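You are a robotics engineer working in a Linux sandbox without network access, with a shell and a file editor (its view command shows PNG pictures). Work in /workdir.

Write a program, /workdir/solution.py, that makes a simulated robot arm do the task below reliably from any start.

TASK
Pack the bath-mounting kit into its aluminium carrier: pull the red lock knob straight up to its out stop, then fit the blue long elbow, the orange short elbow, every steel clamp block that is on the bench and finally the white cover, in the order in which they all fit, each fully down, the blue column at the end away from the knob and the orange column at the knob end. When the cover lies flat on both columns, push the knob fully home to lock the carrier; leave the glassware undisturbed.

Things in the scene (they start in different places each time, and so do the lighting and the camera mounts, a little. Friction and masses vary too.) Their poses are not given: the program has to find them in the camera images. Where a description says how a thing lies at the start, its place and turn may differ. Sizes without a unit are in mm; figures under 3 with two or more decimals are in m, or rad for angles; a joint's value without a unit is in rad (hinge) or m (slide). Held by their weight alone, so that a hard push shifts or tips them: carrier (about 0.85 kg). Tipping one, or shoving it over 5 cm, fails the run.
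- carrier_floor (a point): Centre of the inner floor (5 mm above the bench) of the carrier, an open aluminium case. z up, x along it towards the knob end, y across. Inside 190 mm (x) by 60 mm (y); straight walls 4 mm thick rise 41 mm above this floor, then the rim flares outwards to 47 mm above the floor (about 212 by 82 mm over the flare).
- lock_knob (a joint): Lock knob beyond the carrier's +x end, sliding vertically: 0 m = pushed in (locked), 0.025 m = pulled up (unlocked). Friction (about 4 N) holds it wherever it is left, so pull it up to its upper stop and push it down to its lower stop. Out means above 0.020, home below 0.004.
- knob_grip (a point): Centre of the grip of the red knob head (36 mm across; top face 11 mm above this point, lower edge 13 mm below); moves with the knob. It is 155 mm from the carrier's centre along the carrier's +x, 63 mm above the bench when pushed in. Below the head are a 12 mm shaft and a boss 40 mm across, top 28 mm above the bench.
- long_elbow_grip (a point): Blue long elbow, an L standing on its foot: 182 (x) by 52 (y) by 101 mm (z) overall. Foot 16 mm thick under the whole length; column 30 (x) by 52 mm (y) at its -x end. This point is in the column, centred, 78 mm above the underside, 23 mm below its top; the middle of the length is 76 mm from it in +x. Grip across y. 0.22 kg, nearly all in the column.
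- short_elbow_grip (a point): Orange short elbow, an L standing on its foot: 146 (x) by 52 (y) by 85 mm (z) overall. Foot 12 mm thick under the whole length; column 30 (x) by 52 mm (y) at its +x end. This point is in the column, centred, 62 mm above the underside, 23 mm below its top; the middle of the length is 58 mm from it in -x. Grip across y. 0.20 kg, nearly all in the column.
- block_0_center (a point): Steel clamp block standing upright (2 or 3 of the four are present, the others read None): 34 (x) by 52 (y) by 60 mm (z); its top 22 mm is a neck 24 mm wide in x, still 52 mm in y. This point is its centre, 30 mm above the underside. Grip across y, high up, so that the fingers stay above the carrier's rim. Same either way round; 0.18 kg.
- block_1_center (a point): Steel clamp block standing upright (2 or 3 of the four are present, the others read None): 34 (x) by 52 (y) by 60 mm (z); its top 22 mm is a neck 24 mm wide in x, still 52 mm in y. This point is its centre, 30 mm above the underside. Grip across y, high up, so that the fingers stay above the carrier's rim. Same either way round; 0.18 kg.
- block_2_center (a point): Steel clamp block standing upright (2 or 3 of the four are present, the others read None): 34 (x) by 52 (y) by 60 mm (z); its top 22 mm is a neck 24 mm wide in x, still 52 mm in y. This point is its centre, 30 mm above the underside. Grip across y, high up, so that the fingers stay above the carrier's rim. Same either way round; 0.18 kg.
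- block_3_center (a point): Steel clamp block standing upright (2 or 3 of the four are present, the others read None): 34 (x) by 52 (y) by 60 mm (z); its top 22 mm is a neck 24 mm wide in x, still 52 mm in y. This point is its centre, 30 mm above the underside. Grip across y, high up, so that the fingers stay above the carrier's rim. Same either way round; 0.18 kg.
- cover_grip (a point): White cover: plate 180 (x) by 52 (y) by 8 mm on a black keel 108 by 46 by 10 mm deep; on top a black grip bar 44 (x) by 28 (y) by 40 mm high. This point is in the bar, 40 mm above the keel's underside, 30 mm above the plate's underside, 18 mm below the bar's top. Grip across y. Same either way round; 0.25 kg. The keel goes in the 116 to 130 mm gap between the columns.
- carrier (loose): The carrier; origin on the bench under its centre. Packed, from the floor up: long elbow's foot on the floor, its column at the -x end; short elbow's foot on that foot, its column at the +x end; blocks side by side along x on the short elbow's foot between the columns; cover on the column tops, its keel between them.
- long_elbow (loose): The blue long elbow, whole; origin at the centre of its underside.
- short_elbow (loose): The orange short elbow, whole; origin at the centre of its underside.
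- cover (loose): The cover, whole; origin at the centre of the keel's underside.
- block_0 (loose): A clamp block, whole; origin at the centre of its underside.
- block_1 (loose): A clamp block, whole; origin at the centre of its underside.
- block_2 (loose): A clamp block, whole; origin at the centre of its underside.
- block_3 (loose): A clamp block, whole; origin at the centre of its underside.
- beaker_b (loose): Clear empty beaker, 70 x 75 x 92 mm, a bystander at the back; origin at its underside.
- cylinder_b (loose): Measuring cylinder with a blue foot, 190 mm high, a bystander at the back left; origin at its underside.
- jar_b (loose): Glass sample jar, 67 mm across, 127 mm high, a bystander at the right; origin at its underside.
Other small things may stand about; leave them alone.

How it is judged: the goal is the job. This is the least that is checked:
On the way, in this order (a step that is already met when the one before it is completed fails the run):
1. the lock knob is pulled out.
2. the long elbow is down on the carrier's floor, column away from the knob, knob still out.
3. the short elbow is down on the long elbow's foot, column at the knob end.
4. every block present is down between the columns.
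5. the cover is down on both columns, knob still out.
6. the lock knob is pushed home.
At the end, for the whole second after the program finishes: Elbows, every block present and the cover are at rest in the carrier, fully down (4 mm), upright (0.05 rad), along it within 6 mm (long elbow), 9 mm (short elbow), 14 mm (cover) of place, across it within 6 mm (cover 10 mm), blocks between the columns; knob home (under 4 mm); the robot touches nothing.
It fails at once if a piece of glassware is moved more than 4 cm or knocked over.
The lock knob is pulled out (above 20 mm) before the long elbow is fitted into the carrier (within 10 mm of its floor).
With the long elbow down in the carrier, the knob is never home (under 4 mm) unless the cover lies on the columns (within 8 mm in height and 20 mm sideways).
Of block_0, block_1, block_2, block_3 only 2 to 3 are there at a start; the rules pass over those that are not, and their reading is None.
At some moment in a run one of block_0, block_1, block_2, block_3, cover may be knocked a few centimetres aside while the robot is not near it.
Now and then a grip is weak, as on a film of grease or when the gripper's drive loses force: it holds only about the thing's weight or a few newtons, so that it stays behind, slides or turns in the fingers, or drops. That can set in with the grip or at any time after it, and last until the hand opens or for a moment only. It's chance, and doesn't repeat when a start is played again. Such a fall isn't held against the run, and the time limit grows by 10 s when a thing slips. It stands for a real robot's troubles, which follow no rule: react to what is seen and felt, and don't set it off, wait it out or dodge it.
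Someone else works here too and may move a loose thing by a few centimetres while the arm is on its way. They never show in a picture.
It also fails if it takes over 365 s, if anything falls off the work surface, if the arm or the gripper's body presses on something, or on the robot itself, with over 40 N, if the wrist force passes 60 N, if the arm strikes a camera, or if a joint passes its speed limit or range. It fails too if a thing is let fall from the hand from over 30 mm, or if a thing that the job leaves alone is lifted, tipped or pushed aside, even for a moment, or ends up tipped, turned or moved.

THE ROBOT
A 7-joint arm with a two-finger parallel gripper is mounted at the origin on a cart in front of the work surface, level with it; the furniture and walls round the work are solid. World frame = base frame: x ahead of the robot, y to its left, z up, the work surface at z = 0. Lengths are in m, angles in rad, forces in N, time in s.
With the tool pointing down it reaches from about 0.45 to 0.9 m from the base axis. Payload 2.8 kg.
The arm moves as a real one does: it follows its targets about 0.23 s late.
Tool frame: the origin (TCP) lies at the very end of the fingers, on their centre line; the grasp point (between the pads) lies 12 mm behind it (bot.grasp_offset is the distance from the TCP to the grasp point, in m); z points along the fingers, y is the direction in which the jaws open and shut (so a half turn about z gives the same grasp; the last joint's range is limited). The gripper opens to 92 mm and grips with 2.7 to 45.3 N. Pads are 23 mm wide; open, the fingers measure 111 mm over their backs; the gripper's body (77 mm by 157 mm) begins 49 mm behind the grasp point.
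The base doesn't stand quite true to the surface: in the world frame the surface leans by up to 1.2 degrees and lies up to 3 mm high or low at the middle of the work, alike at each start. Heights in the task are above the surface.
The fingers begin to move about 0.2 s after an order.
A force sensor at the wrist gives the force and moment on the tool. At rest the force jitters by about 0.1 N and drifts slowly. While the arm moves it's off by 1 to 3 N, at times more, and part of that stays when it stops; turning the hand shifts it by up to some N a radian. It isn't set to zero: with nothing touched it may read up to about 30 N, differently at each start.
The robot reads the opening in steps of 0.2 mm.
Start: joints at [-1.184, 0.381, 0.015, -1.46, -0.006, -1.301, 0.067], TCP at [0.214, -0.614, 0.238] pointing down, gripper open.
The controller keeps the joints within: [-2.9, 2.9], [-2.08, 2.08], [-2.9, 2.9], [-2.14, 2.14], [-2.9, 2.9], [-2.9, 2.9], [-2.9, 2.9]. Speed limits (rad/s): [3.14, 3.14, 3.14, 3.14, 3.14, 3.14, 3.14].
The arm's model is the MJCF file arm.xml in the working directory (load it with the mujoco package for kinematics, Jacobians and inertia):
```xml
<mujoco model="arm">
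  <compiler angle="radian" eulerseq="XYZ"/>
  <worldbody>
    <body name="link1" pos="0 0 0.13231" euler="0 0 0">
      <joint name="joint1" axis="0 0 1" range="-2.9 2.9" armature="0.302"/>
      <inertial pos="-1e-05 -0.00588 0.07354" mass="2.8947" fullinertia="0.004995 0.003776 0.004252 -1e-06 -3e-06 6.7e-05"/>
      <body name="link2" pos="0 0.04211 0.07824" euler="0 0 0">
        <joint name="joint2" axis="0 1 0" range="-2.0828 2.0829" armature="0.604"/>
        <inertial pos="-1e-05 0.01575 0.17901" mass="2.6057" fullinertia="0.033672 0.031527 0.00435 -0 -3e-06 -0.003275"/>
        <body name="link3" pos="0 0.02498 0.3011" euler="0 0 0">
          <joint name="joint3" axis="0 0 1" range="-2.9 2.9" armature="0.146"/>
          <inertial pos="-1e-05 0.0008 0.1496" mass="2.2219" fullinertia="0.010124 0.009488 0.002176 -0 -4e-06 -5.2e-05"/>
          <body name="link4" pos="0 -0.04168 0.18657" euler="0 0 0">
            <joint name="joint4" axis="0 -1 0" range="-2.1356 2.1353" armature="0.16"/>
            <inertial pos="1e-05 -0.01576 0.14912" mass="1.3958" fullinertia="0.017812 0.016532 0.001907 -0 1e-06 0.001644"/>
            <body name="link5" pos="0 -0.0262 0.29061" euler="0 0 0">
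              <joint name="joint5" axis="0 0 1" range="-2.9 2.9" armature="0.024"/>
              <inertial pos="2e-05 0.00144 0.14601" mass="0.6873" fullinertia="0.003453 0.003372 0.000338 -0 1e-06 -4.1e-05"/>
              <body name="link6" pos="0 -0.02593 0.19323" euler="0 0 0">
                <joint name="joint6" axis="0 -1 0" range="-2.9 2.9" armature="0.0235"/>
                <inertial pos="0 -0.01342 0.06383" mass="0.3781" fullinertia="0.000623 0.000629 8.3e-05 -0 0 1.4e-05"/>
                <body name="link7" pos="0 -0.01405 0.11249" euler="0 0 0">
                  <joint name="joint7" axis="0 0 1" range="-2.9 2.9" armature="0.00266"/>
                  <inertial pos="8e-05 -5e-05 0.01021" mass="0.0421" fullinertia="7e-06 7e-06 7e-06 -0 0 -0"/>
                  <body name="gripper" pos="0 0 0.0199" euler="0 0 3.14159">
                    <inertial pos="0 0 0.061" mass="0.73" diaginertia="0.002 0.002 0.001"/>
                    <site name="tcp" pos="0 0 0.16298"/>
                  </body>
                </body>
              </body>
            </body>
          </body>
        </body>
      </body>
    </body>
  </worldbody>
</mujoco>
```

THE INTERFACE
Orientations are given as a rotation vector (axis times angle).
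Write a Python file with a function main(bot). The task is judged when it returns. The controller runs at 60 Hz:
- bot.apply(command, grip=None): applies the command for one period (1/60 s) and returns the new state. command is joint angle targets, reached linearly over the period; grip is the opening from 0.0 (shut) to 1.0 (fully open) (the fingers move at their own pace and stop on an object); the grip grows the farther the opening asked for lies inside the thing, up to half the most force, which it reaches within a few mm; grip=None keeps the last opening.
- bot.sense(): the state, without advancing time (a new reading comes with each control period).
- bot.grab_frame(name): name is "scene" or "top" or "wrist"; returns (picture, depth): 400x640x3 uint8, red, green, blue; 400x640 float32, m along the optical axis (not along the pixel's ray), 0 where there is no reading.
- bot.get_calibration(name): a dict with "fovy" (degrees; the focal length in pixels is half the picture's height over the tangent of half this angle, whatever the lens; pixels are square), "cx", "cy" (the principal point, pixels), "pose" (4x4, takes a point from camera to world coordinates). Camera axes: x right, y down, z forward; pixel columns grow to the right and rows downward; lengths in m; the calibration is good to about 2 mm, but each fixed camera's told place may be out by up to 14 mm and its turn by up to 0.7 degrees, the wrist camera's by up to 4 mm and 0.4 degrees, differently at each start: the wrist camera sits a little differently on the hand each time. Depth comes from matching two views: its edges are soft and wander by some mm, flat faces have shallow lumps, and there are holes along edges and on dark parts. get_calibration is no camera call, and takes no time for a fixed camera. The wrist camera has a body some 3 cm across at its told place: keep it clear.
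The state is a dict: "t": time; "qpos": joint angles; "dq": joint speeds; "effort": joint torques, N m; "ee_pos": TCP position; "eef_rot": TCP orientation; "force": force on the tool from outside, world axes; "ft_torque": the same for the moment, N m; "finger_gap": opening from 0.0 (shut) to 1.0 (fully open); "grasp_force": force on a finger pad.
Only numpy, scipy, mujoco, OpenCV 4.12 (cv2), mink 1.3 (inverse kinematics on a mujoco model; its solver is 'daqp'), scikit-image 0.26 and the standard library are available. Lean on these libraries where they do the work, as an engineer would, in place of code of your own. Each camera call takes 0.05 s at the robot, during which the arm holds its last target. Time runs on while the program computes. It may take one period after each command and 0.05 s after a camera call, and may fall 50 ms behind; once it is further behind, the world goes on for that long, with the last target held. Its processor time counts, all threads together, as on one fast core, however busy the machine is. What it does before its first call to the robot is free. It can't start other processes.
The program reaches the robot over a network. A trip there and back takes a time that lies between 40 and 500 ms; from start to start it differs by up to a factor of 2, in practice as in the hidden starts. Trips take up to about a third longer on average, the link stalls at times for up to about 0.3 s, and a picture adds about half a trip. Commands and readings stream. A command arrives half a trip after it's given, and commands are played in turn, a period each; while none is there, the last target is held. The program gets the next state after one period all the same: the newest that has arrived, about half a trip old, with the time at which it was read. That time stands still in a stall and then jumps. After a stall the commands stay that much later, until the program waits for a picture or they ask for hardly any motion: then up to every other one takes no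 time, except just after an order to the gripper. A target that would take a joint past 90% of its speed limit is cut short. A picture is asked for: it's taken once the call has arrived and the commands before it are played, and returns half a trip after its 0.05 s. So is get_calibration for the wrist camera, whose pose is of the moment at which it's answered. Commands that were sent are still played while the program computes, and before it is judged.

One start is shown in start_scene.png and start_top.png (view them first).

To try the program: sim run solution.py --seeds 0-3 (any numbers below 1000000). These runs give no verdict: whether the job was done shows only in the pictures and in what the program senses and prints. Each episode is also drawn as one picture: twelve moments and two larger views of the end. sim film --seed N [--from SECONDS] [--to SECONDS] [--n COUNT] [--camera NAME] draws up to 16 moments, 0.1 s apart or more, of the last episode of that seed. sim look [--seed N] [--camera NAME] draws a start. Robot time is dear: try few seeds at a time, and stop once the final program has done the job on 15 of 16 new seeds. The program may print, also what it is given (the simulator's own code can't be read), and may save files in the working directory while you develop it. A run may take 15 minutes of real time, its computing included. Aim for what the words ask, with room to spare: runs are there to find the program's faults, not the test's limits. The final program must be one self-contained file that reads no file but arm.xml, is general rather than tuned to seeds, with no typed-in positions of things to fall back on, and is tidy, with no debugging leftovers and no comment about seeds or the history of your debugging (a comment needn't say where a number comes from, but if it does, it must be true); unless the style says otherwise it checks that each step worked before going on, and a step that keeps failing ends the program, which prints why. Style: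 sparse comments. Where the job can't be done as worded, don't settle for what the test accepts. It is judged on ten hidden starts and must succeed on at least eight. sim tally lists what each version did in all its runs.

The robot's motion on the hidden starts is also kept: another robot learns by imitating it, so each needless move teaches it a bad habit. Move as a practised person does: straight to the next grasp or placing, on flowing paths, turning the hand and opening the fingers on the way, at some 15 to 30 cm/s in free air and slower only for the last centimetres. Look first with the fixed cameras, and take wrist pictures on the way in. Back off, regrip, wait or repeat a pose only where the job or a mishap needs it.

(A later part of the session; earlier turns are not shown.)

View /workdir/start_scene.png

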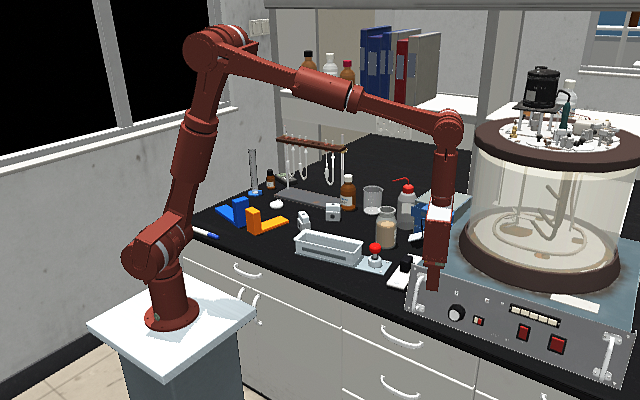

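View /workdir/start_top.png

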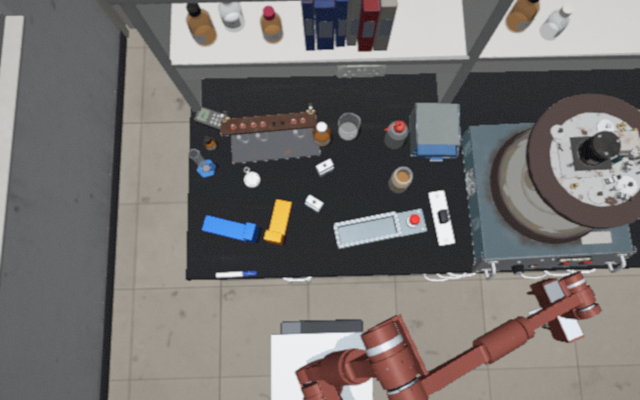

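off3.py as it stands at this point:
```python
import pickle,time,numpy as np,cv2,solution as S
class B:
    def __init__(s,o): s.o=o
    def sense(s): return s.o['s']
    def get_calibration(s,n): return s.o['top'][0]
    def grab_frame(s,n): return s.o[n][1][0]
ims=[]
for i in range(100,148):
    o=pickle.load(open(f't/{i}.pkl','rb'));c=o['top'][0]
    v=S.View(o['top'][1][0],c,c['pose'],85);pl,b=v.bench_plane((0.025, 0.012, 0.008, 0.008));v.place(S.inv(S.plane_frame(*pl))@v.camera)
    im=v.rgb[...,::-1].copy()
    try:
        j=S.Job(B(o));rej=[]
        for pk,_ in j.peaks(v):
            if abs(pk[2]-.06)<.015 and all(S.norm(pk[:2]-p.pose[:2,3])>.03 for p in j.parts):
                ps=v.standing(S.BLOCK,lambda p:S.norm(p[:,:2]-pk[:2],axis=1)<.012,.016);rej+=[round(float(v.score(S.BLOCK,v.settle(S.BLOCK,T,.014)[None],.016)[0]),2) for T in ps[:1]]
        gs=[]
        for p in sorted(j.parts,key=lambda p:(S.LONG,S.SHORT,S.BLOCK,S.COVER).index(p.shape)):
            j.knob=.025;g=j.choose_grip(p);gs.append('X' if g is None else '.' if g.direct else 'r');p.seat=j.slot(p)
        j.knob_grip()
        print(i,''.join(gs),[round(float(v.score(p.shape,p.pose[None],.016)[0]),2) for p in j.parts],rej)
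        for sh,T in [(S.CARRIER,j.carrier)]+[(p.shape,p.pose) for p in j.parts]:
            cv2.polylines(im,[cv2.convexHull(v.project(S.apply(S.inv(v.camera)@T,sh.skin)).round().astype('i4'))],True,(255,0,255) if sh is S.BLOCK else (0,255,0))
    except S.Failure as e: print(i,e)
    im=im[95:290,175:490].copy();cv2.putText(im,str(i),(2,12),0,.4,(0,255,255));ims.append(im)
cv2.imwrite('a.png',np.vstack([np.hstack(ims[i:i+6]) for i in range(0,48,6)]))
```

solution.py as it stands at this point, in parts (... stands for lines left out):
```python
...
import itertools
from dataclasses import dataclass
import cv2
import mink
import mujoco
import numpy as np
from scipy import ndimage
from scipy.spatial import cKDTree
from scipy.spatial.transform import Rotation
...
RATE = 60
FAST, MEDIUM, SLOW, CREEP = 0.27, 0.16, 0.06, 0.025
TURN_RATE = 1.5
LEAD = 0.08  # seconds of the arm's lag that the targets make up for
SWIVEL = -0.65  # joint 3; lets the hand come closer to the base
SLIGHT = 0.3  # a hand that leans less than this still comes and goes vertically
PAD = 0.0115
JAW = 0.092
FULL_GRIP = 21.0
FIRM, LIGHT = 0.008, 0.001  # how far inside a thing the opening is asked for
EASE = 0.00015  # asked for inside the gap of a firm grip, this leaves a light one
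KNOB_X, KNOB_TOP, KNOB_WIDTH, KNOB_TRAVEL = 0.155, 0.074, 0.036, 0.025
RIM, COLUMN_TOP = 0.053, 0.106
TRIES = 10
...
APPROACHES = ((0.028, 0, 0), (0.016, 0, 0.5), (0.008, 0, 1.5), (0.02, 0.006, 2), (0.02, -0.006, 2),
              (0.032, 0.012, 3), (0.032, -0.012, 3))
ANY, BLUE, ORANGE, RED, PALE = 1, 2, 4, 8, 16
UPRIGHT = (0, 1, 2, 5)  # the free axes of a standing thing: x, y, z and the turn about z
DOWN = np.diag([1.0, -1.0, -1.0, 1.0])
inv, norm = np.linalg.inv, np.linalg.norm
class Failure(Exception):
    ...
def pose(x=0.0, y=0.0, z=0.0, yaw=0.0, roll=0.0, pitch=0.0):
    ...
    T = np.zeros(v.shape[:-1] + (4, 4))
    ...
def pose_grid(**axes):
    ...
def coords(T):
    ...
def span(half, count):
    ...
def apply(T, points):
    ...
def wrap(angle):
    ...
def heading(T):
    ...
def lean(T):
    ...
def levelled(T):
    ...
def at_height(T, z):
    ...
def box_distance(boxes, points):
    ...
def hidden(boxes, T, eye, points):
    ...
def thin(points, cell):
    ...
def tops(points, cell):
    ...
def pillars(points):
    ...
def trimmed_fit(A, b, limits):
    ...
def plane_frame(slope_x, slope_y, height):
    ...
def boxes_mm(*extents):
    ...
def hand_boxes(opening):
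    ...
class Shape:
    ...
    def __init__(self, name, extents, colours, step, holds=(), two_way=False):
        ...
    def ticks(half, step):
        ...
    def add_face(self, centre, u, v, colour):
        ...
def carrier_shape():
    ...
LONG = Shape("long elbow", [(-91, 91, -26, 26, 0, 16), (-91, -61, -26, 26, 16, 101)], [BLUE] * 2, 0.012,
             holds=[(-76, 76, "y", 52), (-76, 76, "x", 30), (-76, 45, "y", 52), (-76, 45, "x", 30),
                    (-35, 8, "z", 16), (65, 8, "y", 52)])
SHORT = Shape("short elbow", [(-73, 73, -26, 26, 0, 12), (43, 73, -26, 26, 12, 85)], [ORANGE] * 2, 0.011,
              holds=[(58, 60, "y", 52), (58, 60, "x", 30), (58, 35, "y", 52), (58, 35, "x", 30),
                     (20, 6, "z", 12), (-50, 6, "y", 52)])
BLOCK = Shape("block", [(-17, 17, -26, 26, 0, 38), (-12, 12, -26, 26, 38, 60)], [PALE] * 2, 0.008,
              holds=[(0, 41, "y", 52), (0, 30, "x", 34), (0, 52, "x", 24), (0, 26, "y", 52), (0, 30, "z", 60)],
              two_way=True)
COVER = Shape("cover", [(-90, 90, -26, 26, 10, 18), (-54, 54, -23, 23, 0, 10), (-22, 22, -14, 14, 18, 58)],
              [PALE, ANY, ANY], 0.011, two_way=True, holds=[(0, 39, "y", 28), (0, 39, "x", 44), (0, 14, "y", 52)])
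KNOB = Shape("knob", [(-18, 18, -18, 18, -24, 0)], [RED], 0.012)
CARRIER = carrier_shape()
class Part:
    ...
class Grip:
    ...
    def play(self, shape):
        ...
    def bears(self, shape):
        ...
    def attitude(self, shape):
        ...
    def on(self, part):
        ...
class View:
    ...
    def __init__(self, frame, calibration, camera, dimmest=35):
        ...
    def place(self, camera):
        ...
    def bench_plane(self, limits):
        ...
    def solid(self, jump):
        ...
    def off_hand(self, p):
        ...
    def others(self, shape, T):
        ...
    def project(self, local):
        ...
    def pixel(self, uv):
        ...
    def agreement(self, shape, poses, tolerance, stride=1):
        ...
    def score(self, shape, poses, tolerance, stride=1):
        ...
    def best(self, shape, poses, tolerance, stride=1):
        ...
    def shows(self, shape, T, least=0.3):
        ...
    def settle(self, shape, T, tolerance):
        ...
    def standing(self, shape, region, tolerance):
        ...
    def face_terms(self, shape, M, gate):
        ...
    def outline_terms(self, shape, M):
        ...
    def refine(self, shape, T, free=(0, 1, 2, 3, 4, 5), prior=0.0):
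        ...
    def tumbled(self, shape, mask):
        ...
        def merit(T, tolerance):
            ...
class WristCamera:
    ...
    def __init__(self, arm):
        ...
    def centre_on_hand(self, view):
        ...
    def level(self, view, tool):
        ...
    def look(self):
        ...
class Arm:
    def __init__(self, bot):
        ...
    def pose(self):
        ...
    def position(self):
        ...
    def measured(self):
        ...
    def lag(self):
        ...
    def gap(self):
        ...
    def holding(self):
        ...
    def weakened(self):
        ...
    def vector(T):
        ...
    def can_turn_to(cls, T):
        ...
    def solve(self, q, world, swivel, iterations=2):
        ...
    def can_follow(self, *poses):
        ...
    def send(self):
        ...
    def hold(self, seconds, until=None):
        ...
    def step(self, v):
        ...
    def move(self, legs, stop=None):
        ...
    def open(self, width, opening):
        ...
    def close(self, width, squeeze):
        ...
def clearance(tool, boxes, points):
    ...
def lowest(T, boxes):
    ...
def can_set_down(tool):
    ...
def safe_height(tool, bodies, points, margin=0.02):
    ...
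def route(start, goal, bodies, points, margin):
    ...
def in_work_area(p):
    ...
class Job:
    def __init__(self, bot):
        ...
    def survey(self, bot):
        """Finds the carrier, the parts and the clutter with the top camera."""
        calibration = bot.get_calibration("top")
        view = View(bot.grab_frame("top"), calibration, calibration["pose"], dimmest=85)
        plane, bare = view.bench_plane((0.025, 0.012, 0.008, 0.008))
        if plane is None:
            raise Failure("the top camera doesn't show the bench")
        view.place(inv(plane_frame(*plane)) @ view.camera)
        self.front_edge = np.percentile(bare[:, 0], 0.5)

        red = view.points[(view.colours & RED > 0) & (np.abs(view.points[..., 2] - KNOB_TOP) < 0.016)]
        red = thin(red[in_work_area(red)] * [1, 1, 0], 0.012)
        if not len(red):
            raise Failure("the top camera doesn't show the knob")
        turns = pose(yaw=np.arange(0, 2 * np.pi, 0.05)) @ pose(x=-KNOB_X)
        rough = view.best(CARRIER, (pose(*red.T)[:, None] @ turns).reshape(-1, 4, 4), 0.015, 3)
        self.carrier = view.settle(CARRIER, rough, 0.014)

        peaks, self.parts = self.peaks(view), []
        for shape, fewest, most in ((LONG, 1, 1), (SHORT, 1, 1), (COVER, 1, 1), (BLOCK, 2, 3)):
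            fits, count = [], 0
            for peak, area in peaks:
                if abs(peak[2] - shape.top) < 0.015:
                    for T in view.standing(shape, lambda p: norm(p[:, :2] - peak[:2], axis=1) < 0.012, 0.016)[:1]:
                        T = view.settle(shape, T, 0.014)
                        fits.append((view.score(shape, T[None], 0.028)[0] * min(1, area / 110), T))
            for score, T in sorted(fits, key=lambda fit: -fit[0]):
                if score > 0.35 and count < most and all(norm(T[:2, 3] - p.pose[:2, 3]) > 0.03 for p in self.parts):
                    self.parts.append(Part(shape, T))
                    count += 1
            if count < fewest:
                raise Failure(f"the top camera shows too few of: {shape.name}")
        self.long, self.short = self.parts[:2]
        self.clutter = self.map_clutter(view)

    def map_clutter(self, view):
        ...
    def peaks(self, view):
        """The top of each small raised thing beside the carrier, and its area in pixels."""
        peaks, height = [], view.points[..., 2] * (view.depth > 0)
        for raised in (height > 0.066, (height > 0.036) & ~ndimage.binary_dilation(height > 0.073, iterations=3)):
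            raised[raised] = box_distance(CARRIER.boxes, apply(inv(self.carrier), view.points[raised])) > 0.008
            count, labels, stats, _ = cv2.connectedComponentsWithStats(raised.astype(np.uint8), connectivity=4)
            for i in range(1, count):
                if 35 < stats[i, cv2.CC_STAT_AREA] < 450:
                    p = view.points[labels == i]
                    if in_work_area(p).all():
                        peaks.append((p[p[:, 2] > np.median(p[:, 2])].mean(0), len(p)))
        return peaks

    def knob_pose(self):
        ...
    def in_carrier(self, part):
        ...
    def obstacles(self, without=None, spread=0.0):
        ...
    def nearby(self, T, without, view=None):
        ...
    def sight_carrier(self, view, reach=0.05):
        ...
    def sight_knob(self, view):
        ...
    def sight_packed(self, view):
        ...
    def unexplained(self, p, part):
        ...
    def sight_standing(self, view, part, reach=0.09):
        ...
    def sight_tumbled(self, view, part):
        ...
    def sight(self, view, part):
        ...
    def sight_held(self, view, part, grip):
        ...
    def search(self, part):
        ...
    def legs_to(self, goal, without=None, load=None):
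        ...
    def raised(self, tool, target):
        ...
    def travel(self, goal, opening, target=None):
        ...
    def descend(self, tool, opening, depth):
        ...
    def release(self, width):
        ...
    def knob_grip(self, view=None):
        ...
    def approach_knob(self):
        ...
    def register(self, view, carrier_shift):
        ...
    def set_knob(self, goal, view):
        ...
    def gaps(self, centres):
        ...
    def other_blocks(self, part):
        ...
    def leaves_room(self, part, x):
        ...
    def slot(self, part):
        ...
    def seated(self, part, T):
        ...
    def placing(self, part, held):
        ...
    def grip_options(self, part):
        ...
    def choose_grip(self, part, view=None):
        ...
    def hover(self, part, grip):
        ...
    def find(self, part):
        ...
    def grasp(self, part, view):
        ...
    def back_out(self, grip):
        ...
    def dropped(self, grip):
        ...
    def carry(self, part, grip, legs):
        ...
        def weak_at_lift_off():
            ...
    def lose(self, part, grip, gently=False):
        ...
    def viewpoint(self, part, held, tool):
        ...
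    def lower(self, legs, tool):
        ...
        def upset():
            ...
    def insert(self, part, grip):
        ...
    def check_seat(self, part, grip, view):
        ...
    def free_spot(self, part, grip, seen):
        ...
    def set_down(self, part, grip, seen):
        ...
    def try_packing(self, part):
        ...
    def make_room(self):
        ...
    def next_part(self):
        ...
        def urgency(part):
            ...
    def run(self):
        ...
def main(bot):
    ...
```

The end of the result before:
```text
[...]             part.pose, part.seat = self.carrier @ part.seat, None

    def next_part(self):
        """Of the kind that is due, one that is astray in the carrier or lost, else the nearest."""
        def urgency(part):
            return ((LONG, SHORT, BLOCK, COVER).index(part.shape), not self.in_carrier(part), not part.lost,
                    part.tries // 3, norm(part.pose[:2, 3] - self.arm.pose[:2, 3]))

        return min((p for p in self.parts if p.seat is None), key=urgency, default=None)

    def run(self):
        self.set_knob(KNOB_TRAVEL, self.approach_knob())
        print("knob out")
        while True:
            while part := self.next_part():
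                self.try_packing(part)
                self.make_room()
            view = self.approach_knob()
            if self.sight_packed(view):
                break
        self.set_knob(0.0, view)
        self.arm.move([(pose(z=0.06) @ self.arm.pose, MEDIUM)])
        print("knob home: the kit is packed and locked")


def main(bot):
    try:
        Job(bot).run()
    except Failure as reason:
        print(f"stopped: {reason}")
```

```bash
cd /workdir && cp solution.py d/v2.py && sed -n 720,730p solution.py && cat ed.py && python3 - <<'E'
from ed import *
rep('''            for peak, area in peaks:
                if abs(peak[2] - shape.top) < 0.015:
                    for T in view.standing(shape, lambda p: norm(p[:, :2] - peak[:2], axis=1) < 0.012, 0.016)[:1]:
                        T = view.settle(shape, T, 0.014)
                        fits.append((view.score(shape, T[None], 0.028)[0] * min(1, area / 110), T))
''','''            for peak, freedom in peaks:
                if abs(peak[2] - shape.top) < 0.015:
                    for T in view.standing(shape, lambda p: norm(p[:, :2] - peak[:2], axis=1) < 0.012, 0.016)[:1]:
                        T = view.settle(shape, view.settle(shape, T, 0.014), 0.028)
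                        fits.append((view.score(shape, T[None], 0.028)[0] * freedom, T))
''')
rep('if score > 0.35 and count','if score > 0.3 and count')
rep('and its area in pixels."""','and the share of its outline that stands free."""')
rep('''                        peaks.append((p[p[:, 2] > np.median(p[:, 2])].mean(0), len(p)))
''','''                        ring = cv2.dilate((labels == i).astype(np.uint8), np.ones((5, 5), np.uint8)) > (labels == i)
                        middle = np.median(p[:, 2])
                        peaks.append((p[p[:, 2] > middle].mean(0), np.mean(height[ring] < middle)))
''')
E
cat > o7.py <<'E'
import pickle,glob,numpy as np,cv2,time,solution as S
rows=[];cnt={}
for f in sorted(glob.glob('t/*.pkl')):
  o=pickle.load(open(f,'rb'));c=o['top'][0]
  for k,fr in enumerate(o['top'][1]):
    class B:
        def sense(s): return o['s']
        def get_calibration(s,n): return c
        def grab_frame(s,n): return fr
    v=S.View(fr,c,c['pose'],85);pl,b=v.bench_plane((0.025, 0.012, 0.008, 0.008));v.place(S.inv(S.plane_frame(*pl))@v.camera)
    j=S.Job.__new__(S.Job)
    try: j.__init__(B())
    except S.Failure as e: print(f,e)
    cnt.setdefault(f[2:-4],[]).append(len(j.parts))
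    for pk,a in j.peaks(v):
      for sh in (S.LONG,S.SHORT,S.COVER,S.BLOCK):
        if abs(pk[2]-sh.top)>.015: continue
        ps=v.standing(sh,lambda p:S.norm(p[:,:2]-pk[:2],axis=1)<.012,.016)
        if not len(ps): continue
        T=v.settle(sh,v.settle(sh,ps[0],.014),.028);s=v.score(sh,T[None],.028)[0]
        kind=[p.shape.name for p in j.parts if S.norm(S.apply(p.pose,p.shape.grip)[:2]-pk[:2])<.03]
        if sh is S.BLOCK and kind==['cover']: continue
        rows.append((sh.name,kind==[sh.name],round(float(s*a),2),round(float(s),2),round(float(a),2),[round(float(x),3) for x in pk],f,kind))
for n in sorted({r[0] for r in rows}):
  for k in (True,False):
    R=sorted(r for r in rows if r[:2]==(n,k))
    for r in (R[:4] if k else R[::-1][:4]):print(len(R),r)
print(cnt)
E
python3 o7.py
```

```text
class Job:
    def __init__(self, bot):
        self.arm = Arm(bot)
        self.survey(bot)
        self.camera = WristCamera(self.arm)
        self.knob = 0.0
        self.margin = 0.045  # round obstacles; wide until the top camera's offset is known

    # ---- what is where

    def survey(self, bot):
def rep(a,b,f='solution.py'):
    s=open(f).read(); assert s.count(a)==1,(s.count(a),a); open(f,'w').write(s.replace(a,b))
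def between(a,z,b,f='solution.py'):
    s=open(f).read(); assert s.count(a)==1,(s.count(a),a); i=s.index(a); j=s.index(z,i); open(f,'w').write(s[:i]+b+s[j:])
124 ('block', True, 0.33, 0.33, 1.0, [0.734, -0.128, 0.058], 't/135.pkl', ['block'])
124 ('block', True, 0.38, 0.38, 1.0, [0.723, -0.126, 0.06], 't/122.pkl', ['block'])
124 ('block', True, 0.48, 0.48, 1.0, [0.561, 0.008, 0.054], 't/705.pkl', ['block'])
124 ('block', True, 0.61, 0.61, 1.0, [0.697, -0.015, 0.054], 't/124.pkl', ['block'])
5 ('block', False, 0.3, 0.39, 0.77, [0.739, -0.159, 0.059], 't/145.pkl', [])
5 ('block', False, 0.28, 0.28, 1.0, [0.726, -0.126, 0.062], 't/106.pkl', [])
5 ('block', False, 0.26, 0.26, 1.0, [0.741, -0.12, 0.057], 't/101.pkl', [])
5 ('block', False, 0.19, 0.19, 1.0, [0.749, -0.085, 0.058], 't/124.pkl', [])
49 ('cover', True, 0.87, 0.87, 1.0, [0.406, -0.301, 0.052], 't/103.pkl', ['cover'])
49 ('cover', True, 0.89, 0.89, 1.0, [0.385, 0.108, 0.055], 't/122.pkl', ['cover'])
49 ('cover', True, 0.9, 0.9, 1.0, [0.382, -0.375, 0.053], 't/117.pkl', ['cover'])
49 ('cover', True, 0.9, 0.9, 1.0, [0.401, -0.375, 0.057], 't/119.pkl', ['cover'])
133 ('cover', False, 0.44, 0.44, 1.0, [0.661, 0.068, 0.058], 't/125.pkl', ['block'])
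133 ('cover', False, 0.33, 0.33, 1.0, [0.646, 0.034, 0.054], 't/122.pkl', ['block'])
133 ('cover', False, 0.31, 0.31, 1.0, [0.671, 0.016, 0.056], 't/128.pkl', ['block'])
133 ('cover', False, 0.24, 0.24, 1.0, [0.723, -0.126, 0.06], 't/122.pkl', ['block'])
49 ('long elbow', True, 0.86, 0.86, 1.0, [0.48, -0.338, 0.096], 't/147.pkl', ['long elbow'])
49 ('long elbow', True, 0.86, 0.86, 1.0, [0.502, 0.22, 0.097], 't/104.pkl', ['long elbow'])
49 ('long elbow', True, 0.86, 0.86, 1.0, [0.502, 0.3, 0.099], 't/136.pkl', ['long elbow'])
49 ('long elbow', True, 0.87, 0.87, 1.0, [0.463, -0.335, 0.097], 't/105.pkl', ['long elbow'])
49 ('short elbow', True, 0.84, 0.84, 1.0, [0.387, -0.276, 0.081], 't/127.pkl', ['short elbow'])
49 ('short elbow', True, 0.85, 0.85, 1.0, [0.502, 0.267, 0.082], 't/144.pkl', ['short elbow'])
49 ('short elbow', True, 0.86, 0.86, 1.0, [0.458, -0.389, 0.082], 't/129.pkl', ['short elbow'])
49 ('short elbow', True, 0.88, 0.88, 1.0, [0.413, 0.204, 0.084], 't/122.pkl', ['short elbow'])
2 ('short elbow', False, -0.31, -0.31, 1.0, [0.753, 0.359, 0.077], 't/110.pkl', [])
2 ('short elbow', False, -0.31, -0.31, 0.99, [0.58, -0.31, 0.099], 't/138.pkl', [])
{'100': [5], '101': [6], '102': [5], '103': [5], '104': [6], '105': [5], '106': [6], '107': [6], '108': [6], '109': [5], '110': [5], '111': [5], '112': [5], '113': [6], '114': [6], '115': [6], '116': [6], '117': [6], '118': [6], '119': [6], '120': [5], '121': [6], '122': [6], '123': [6], '124': [6], '125': [6], '126': [6], '127': [5], '128': [5], '129': [5], '130': [5], '131': [6], '132': [5], '133': [5], '134': [5], '135': [6], '136': [5], '137': [6], '138': [5], '139': [6], '140': [6], '141': [5], '142': [6], '143': [6], '144': [5], '145': [5], '146': [5], '147': [6], '705': [5]}
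```

```bash
cd /workdir && cp d/v2.py solution.py && python3 - <<'E'
from ed import *
rep('''            fits, count = [], 0
            for peak, area in peaks:
                if abs(peak[2] - shape.top) < 0.015:
                    for T in view.standing(shape, lambda p: norm(p[:, :2] - peak[:2], axis=1) < 0.012, 0.016)[:1]:
                        T = view.settle(shape, T, 0.014)
                        fits.append((view.score(shape, T[None], 0.028)[0] * min(1, area / 110), T))
''','''            fits, count = [], 0
            for peak, alone in peaks:
                if abs(peak[2] - shape.top) < 0.015:
                    for T in view.standing(shape, lambda p: norm(p[:, :2] - peak[:2], axis=1) < 0.012, 0.016)[:1]:
                        T = view.settle(shape, T, 0.014)
                        loosely = view.settle(shape, view.best(shape, T @ wander, 0.028, 5), 0.028)
                        fits.append((view.score(shape, loosely[None], 0.028)[0] + 0.25 * alone, T))
''')
rep('''        peaks, self.parts = self.peaks(view), []
''','''        peaks, self.parts = self.peaks(view), []
        wander = pose_grid(x=span(0.008, 3), y=span(0.008, 3), yaw=span(0.5, 3))
''')
rep('if score > 0.35 and count','if score > 0.62 and count')
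rep('and its area in pixels."""','and its share of the raised patch it lies in."""')
rep('''        for raised in (height > 0.066,''','''        patches = ndimage.label(height > 0.036)[0]
        for raised in (height > 0.066,''')
rep('''                        peaks.append((p[p[:, 2] > np.median(p[:, 2])].mean(0), len(p)))
''','''                        whole = np.count_nonzero(patches == patches[labels == i][0])
                        peaks.append((p[p[:, 2] > np.median(p[:, 2])].mean(0), len(p) / whole))
''')
rep("T=v.settle(sh,v.settle(sh,ps[0],.014),.028);","T=v.settle(sh,v.best(sh,v.settle(sh,ps[0],.014)@S.pose_grid(x=S.span(0.008, 3), y=S.span(0.008, 3), yaw=S.span(0.5, 3)),.028,5),.028);",'o7.py')
rep("s*a","s+.25*a",'o7.py')
E
python3 o7.py; cat off.py | head -20
```

```text
122 ('block', True, 0.87, 0.62, 1.0, [0.673, 0.095, 0.058], 't/131.pkl', ['block'])
122 ('block', True, 0.89, 0.64, 1.0, [0.697, -0.015, 0.054], 't/124.pkl', ['block'])
122 ('block', True, 0.9, 0.65, 1.0, [0.581, -0.226, 0.057], 't/131.pkl', ['block'])
122 ('block', True, 0.91, 0.66, 1.0, [0.561, 0.008, 0.054], 't/705.pkl', ['block'])
7 ('block', False, 0.6, 0.35, 1.0, [0.734, -0.128, 0.058], 't/135.pkl', [])
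7 ('block', False, 0.56, 0.31, 1.0, [0.723, -0.126, 0.06], 't/122.pkl', [])
7 ('block', False, 0.53, 0.28, 1.0, [0.726, -0.126, 0.062], 't/106.pkl', [])
7 ('block', False, 0.47, 0.22, 1.0, [0.741, -0.12, 0.057], 't/101.pkl', [])
49 ('cover', True, 1.12, 0.87, 1.0, [0.406, -0.301, 0.052], 't/103.pkl', ['cover'])
49 ('cover', True, 1.14, 0.89, 1.0, [0.385, 0.108, 0.055], 't/122.pkl', ['cover'])
49 ('cover', True, 1.15, 0.9, 1.0, [0.382, -0.375, 0.053], 't/117.pkl', ['cover'])
49 ('cover', True, 1.15, 0.9, 1.0, [0.401, -0.375, 0.057], 't/119.pkl', ['cover'])
133 ('cover', False, 0.65, 0.4, 1.0, [0.661, 0.068, 0.058], 't/125.pkl', ['block'])
133 ('cover', False, 0.55, 0.3, 1.0, [0.671, 0.016, 0.056], 't/128.pkl', ['block'])
133 ('cover', False, 0.55, 0.3, 1.0, [0.646, 0.034, 0.054], 't/122.pkl', ['block'])
133 ('cover', False, 0.49, 0.24, 1.0, [0.652, -0.052, 0.061], 't/125.pkl', ['block'])
49 ('long elbow', True, 1.05, 0.86, 0.73, [0.463, -0.335, 0.097], 't/105.pkl', ['long elbow'])
49 ('long elbow', True, 1.05, 0.86, 0.75, [0.502, 0.22, 0.097], 't/104.pkl', ['long elbow'])
49 ('long elbow', True, 1.06, 0.86, 0.78, [0.48, -0.338, 0.096], 't/147.pkl', ['long elbow'])
49 ('long elbow', True, 1.06, 0.86, 0.8, [0.502, 0.3, 0.099], 't/136.pkl', ['long elbow'])
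49 ('short elbow', True, 1.0, 0.84, 0.64, [0.387, -0.276, 0.081], 't/127.pkl', ['short elbow'])
49 ('short elbow', True, 1.02, 0.85, 0.64, [0.502, 0.267, 0.082], 't/144.pkl', ['short elbow'])
49 ('short elbow', True, 1.02, 0.86, 0.67, [0.458, -0.389, 0.082], 't/129.pkl', ['short elbow'])
49 ('short elbow', True, 1.06, 0.88, 0.7, [0.472, 0.203, 0.085], 't/141.pkl', ['short elbow'])
2 ('short elbow', False, -0.1, -0.31, 0.85, [0.58, -0.31, 0.099], 't/138.pkl', [])
2 ('short elbow', False, -0.22, -0.3, 0.33, [0.753, 0.359, 0.077], 't/110.pkl', [])
{'100': [5], '101': [6], '102': [5], '103': [5], '104': [6], '105': [5], '106': [6], '107': [6], '108': [6], '109': [5], '110': [5], '111': [5], '112': [5], '113': [6], '114': [6], '115': [6], '116': [6], '117': [6], '118': [6], '119': [6], '120': [5], '121': [6], '122': [5], '123': [6], '124': [6], '125': [6], '126': [6], '127': [5], '128': [5], '129': [5], '130': [5], '131': [6], '132': [5], '133': [5], '134': [5], '135': [5], '136': [5], '137': [6], '138': [5], '139': [6], '140': [6], '141': [5], '142': [6], '143': [6], '144': [5], '145': [5], '146': [5], '147': [6], '705': [5]}
import pickle,time,numpy as np,cv2,solution as S
class B:
    def __init__(s,o): s.o=o
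    def sense(s): return s.o['s']
    def get_calibration(s,n): return s.o[n][0]
    def grab_frame(s,n): return s.o[n][1][0]
ims=[]
for i in range(12):
    o=pickle.load(open(f'd/s{i}.pkl','rb'));t=time.process_time();j=S.Job(B(o));print(i,'%.2f'%(time.process_time()-t),len(j.parts),len(j.clutter),S.coords(j.carrier).round(3))
    c=o['top'][0];v=S.View(o['top'][1][0],c,c['pose']);pl,b=v.bench_plane((0.025, 0.012, 0.008, 0.008));v.place(S.inv(S.plane_frame(*pl))@v.camera)
    print('    ',[round(float(v.score(p.shape,p.pose[None],.016)[0]),2) for p in j.parts],[int(p[2]*1e3) for p in j.peaks(v)])
    im=np.zeros((330,620,3),'u1')
    def d(p,c):
        for x,y,z in p: cv2.circle(im,(int((.55-y)*500),int((.95-x)*500)),1,c or (0,int(min(255,60+z*1000)),0),-1)
    d(j.clutter,None);d(S.apply(j.carrier,S.CARRIER.skin),(128,128,128))
    for p in j.parts:d(S.apply(p.pose,p.shape.skin),{S.LONG:(255,100,0),S.SHORT:(0,150,255),S.BLOCK:(255,0,255),S.COVER:(255,255,255)}[p.shape])
    ims.append(im)
cv2.imwrite('a.png',np.vstack([np.hstack(ims[i:i+3]) for i in range(0,12,3)]))
for r in(.42,.5,.6,.75):
  for z in(.05,.25):
```

```bash
cd /workdir && cp d/v2.py solution.py && python3 - <<'E'
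from ed import *
rep('''                        fits.append((view.score(shape, T[None], 0.028)[0] * min(1, area / 110), T))
''','''                        loosely = view.settle(shape, view.best(shape, T @ wander, 0.028, 5), 0.028)
                        fits.append((view.score(shape, loosely[None], 0.028)[0] * min(1, area / 90), T))
''')
rep('''        peaks, self.parts = self.peaks(view), []
''','''        peaks, self.parts = self.peaks(view), []
        wander = pose_grid(x=span(0.008, 3), y=span(0.008, 3), yaw=span(0.5, 3))  # of the depth against the colours
''')
rep('if score > 0.35 and count','if score > 0.48 and count')
rep("s+.25*a","s*min(1,a/90)",'o7.py')
E
seq 148 195 | xargs -P4 -I{} sh -c 'sed s/SEED/{}/ top.py > top_{}.py; sim run top_{}.py --seeds {} >/dev/null 2>&1; rm top_{}.py'; python3 o7.py; sed 's/range(100,148)/range(148,196)/' off3.py > off4.py; python3 off4.py | awk '{print $1,$2}' | tr '\n' ' '
```

View /workdir/a.png

```text
242 ('block', True, 0.61, 0.61, 128.0, [0.684, -0.127, 0.055], 't/184.pkl', ['block'])
242 ('block', True, 0.62, 0.62, 112.0, [0.673, 0.095, 0.058], 't/131.pkl', ['block'])
242 ('block', True, 0.63, 0.63, 115.0, [0.475, -0.331, 0.054], 't/160.pkl', ['block'])
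242 ('block', True, 0.64, 0.64, 102.0, [0.697, -0.015, 0.054], 't/124.pkl', ['block'])
20 ('block', False, 0.43, 0.43, 114.0, [0.743, -0.117, 0.061], 't/188.pkl', [])
20 ('block', False, 0.41, 0.41, 107.0, [0.737, -0.087, 0.062], 't/170.pkl', [])
20 ('block', False, 0.37, 0.37, 99.0, [0.739, -0.159, 0.059], 't/145.pkl', [])
20 ('block', False, 0.33, 0.35, 84.0, [0.734, -0.128, 0.058], 't/135.pkl', [])
97 ('cover', True, 0.87, 0.87, 101.0, [0.406, -0.301, 0.052], 't/103.pkl', ['cover'])
97 ('cover', True, 0.89, 0.89, 105.0, [0.385, 0.108, 0.055], 't/122.pkl', ['cover'])
97 ('cover', True, 0.89, 0.89, 117.0, [0.597, 0.361, 0.055], 't/165.pkl', ['cover'])
97 ('cover', True, 0.9, 0.9, 113.0, [0.542, -0.401, 0.057], 't/131.pkl', ['cover'])
267 ('cover', False, 0.4, 0.4, 116.0, [0.661, 0.068, 0.058], 't/125.pkl', ['block'])
267 ('cover', False, 0.31, 0.31, 149.0, [0.657, 0.149, 0.062], 't/162.pkl', ['block'])
267 ('cover', False, 0.3, 0.3, 127.0, [0.671, 0.016, 0.056], 't/128.pkl', ['block'])
267 ('cover', False, 0.3, 0.3, 114.0, [0.646, 0.034, 0.054], 't/122.pkl', ['block'])
97 ('long elbow', True, 0.85, 0.85, 158.0, [0.431, 0.23, 0.097], 't/166.pkl', ['long elbow'])
97 ('long elbow', True, 0.86, 0.86, 160.0, [0.502, 0.22, 0.097], 't/104.pkl', ['long elbow'])
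97 ('long elbow', True, 0.86, 0.86, 171.0, [0.463, -0.335, 0.097], 't/105.pkl', ['long elbow'])
97 ('long elbow', True, 0.86, 0.86, 175.0, [0.502, 0.3, 0.099], 't/136.pkl', ['long elbow'])
97 ('short elbow', True, 0.81, 0.81, 124.0, [0.452, -0.296, 0.082], 't/158.pkl', ['short elbow'])
97 ('short elbow', True, 0.83, 0.83, 143.0, [0.403, -0.344, 0.086], 't/149.pkl', ['short elbow'])
97 ('short elbow', True, 0.84, 0.84, 127.0, [0.426, -0.397, 0.081], 't/169.pkl', ['short elbow'])
97 ('short elbow', True, 0.84, 0.84, 130.0, [0.387, -0.276, 0.081], 't/127.pkl', ['short elbow'])
3 ('short elbow', False, -0.13, -0.3, 40.0, [0.753, 0.359, 0.077], 't/110.pkl', [])
3 ('short elbow', False, -0.14, -0.32, 41.0, [0.753, 0.361, 0.078], 't/152.pkl', [])
3 ('short elbow', False, -0.31, -0.31, 339.0, [0.58, -0.31, 0.099], 't/138.pkl', [])
{'100': [5], '101': [6], '102': [5], '103': [5], '104': [6], '105': [5], '106': [6], '107': [6], '108': [6], '109': [5], '110': [5], '111': [5], '112': [5], '113': [6], '114': [6], '115': [6], '116': [6], '117': [6], '118': [6], '119': [6], '120': [5], '121': [6], '122': [5], '123': [6], '124': [6], '125': [6], '126': [6], '127': [5], '128': [5], '129': [5], '130': [5], '131': [6], '132': [5], '133': [5], '134': [5], '135': [5], '136': [5], '137': [6], '138': [5], '139': [6], '140': [6], '141': [5], '142': [6], '143': [6], '144': [5], '145': [5], '146': [5], '147': [6], '148': [5], '149': [5], '150': [5], '151': [6], '152': [5], '153': [6], '154': [5], '155': [6], '156': [5], '157': [6], '158': [5], '159': [6], '160': [6], '161': [5], '162': [6], '163': [5], '164': [5], '165': [6], '166': [5], '167': [6], '168': [6], '169': [5], '170': [5], '171': [5], '172': [6], '173': [6], '174': [5], '175': [5], '176': [5], '177': [6], '178': [6], '179': [6], '180': [5], '181': [6], '182': [5], '183': [6], '184': [6], '185': [6], '186': [6], '187': [5], '188': [6], '189': [6], '190': [5], '191': [6], '192': [5], '193': [5], '194': [6], '195': [5], '705': [5]}
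148 ..... 149 ..... 150 ..... 151 .r.... 152 ..... 153 ...... 154 ..... 155 ...... 156 ..... 157 ...... 158 ..... 159 ...... 160 ..r... 161 ..... 162 ...... 163 ..... 164 ..... 165 ...... 166 ..... 167 ...... 168 ...... 169 ..... 170 ..... 171 ..... 172 ...... 173 .....X 174 ..... 175 ..... 176 ..... 177 ...... 178 ...... 179 ...... 180 ..... 181 ...... 182 ..... 183 ...... 184 ...... 185 ...... 186 ...... 187 ..... 188 ...... 189 ...... 190 ..... 191 ...... 192 ..... 193 ..... 194 ...... 195 ....r
```

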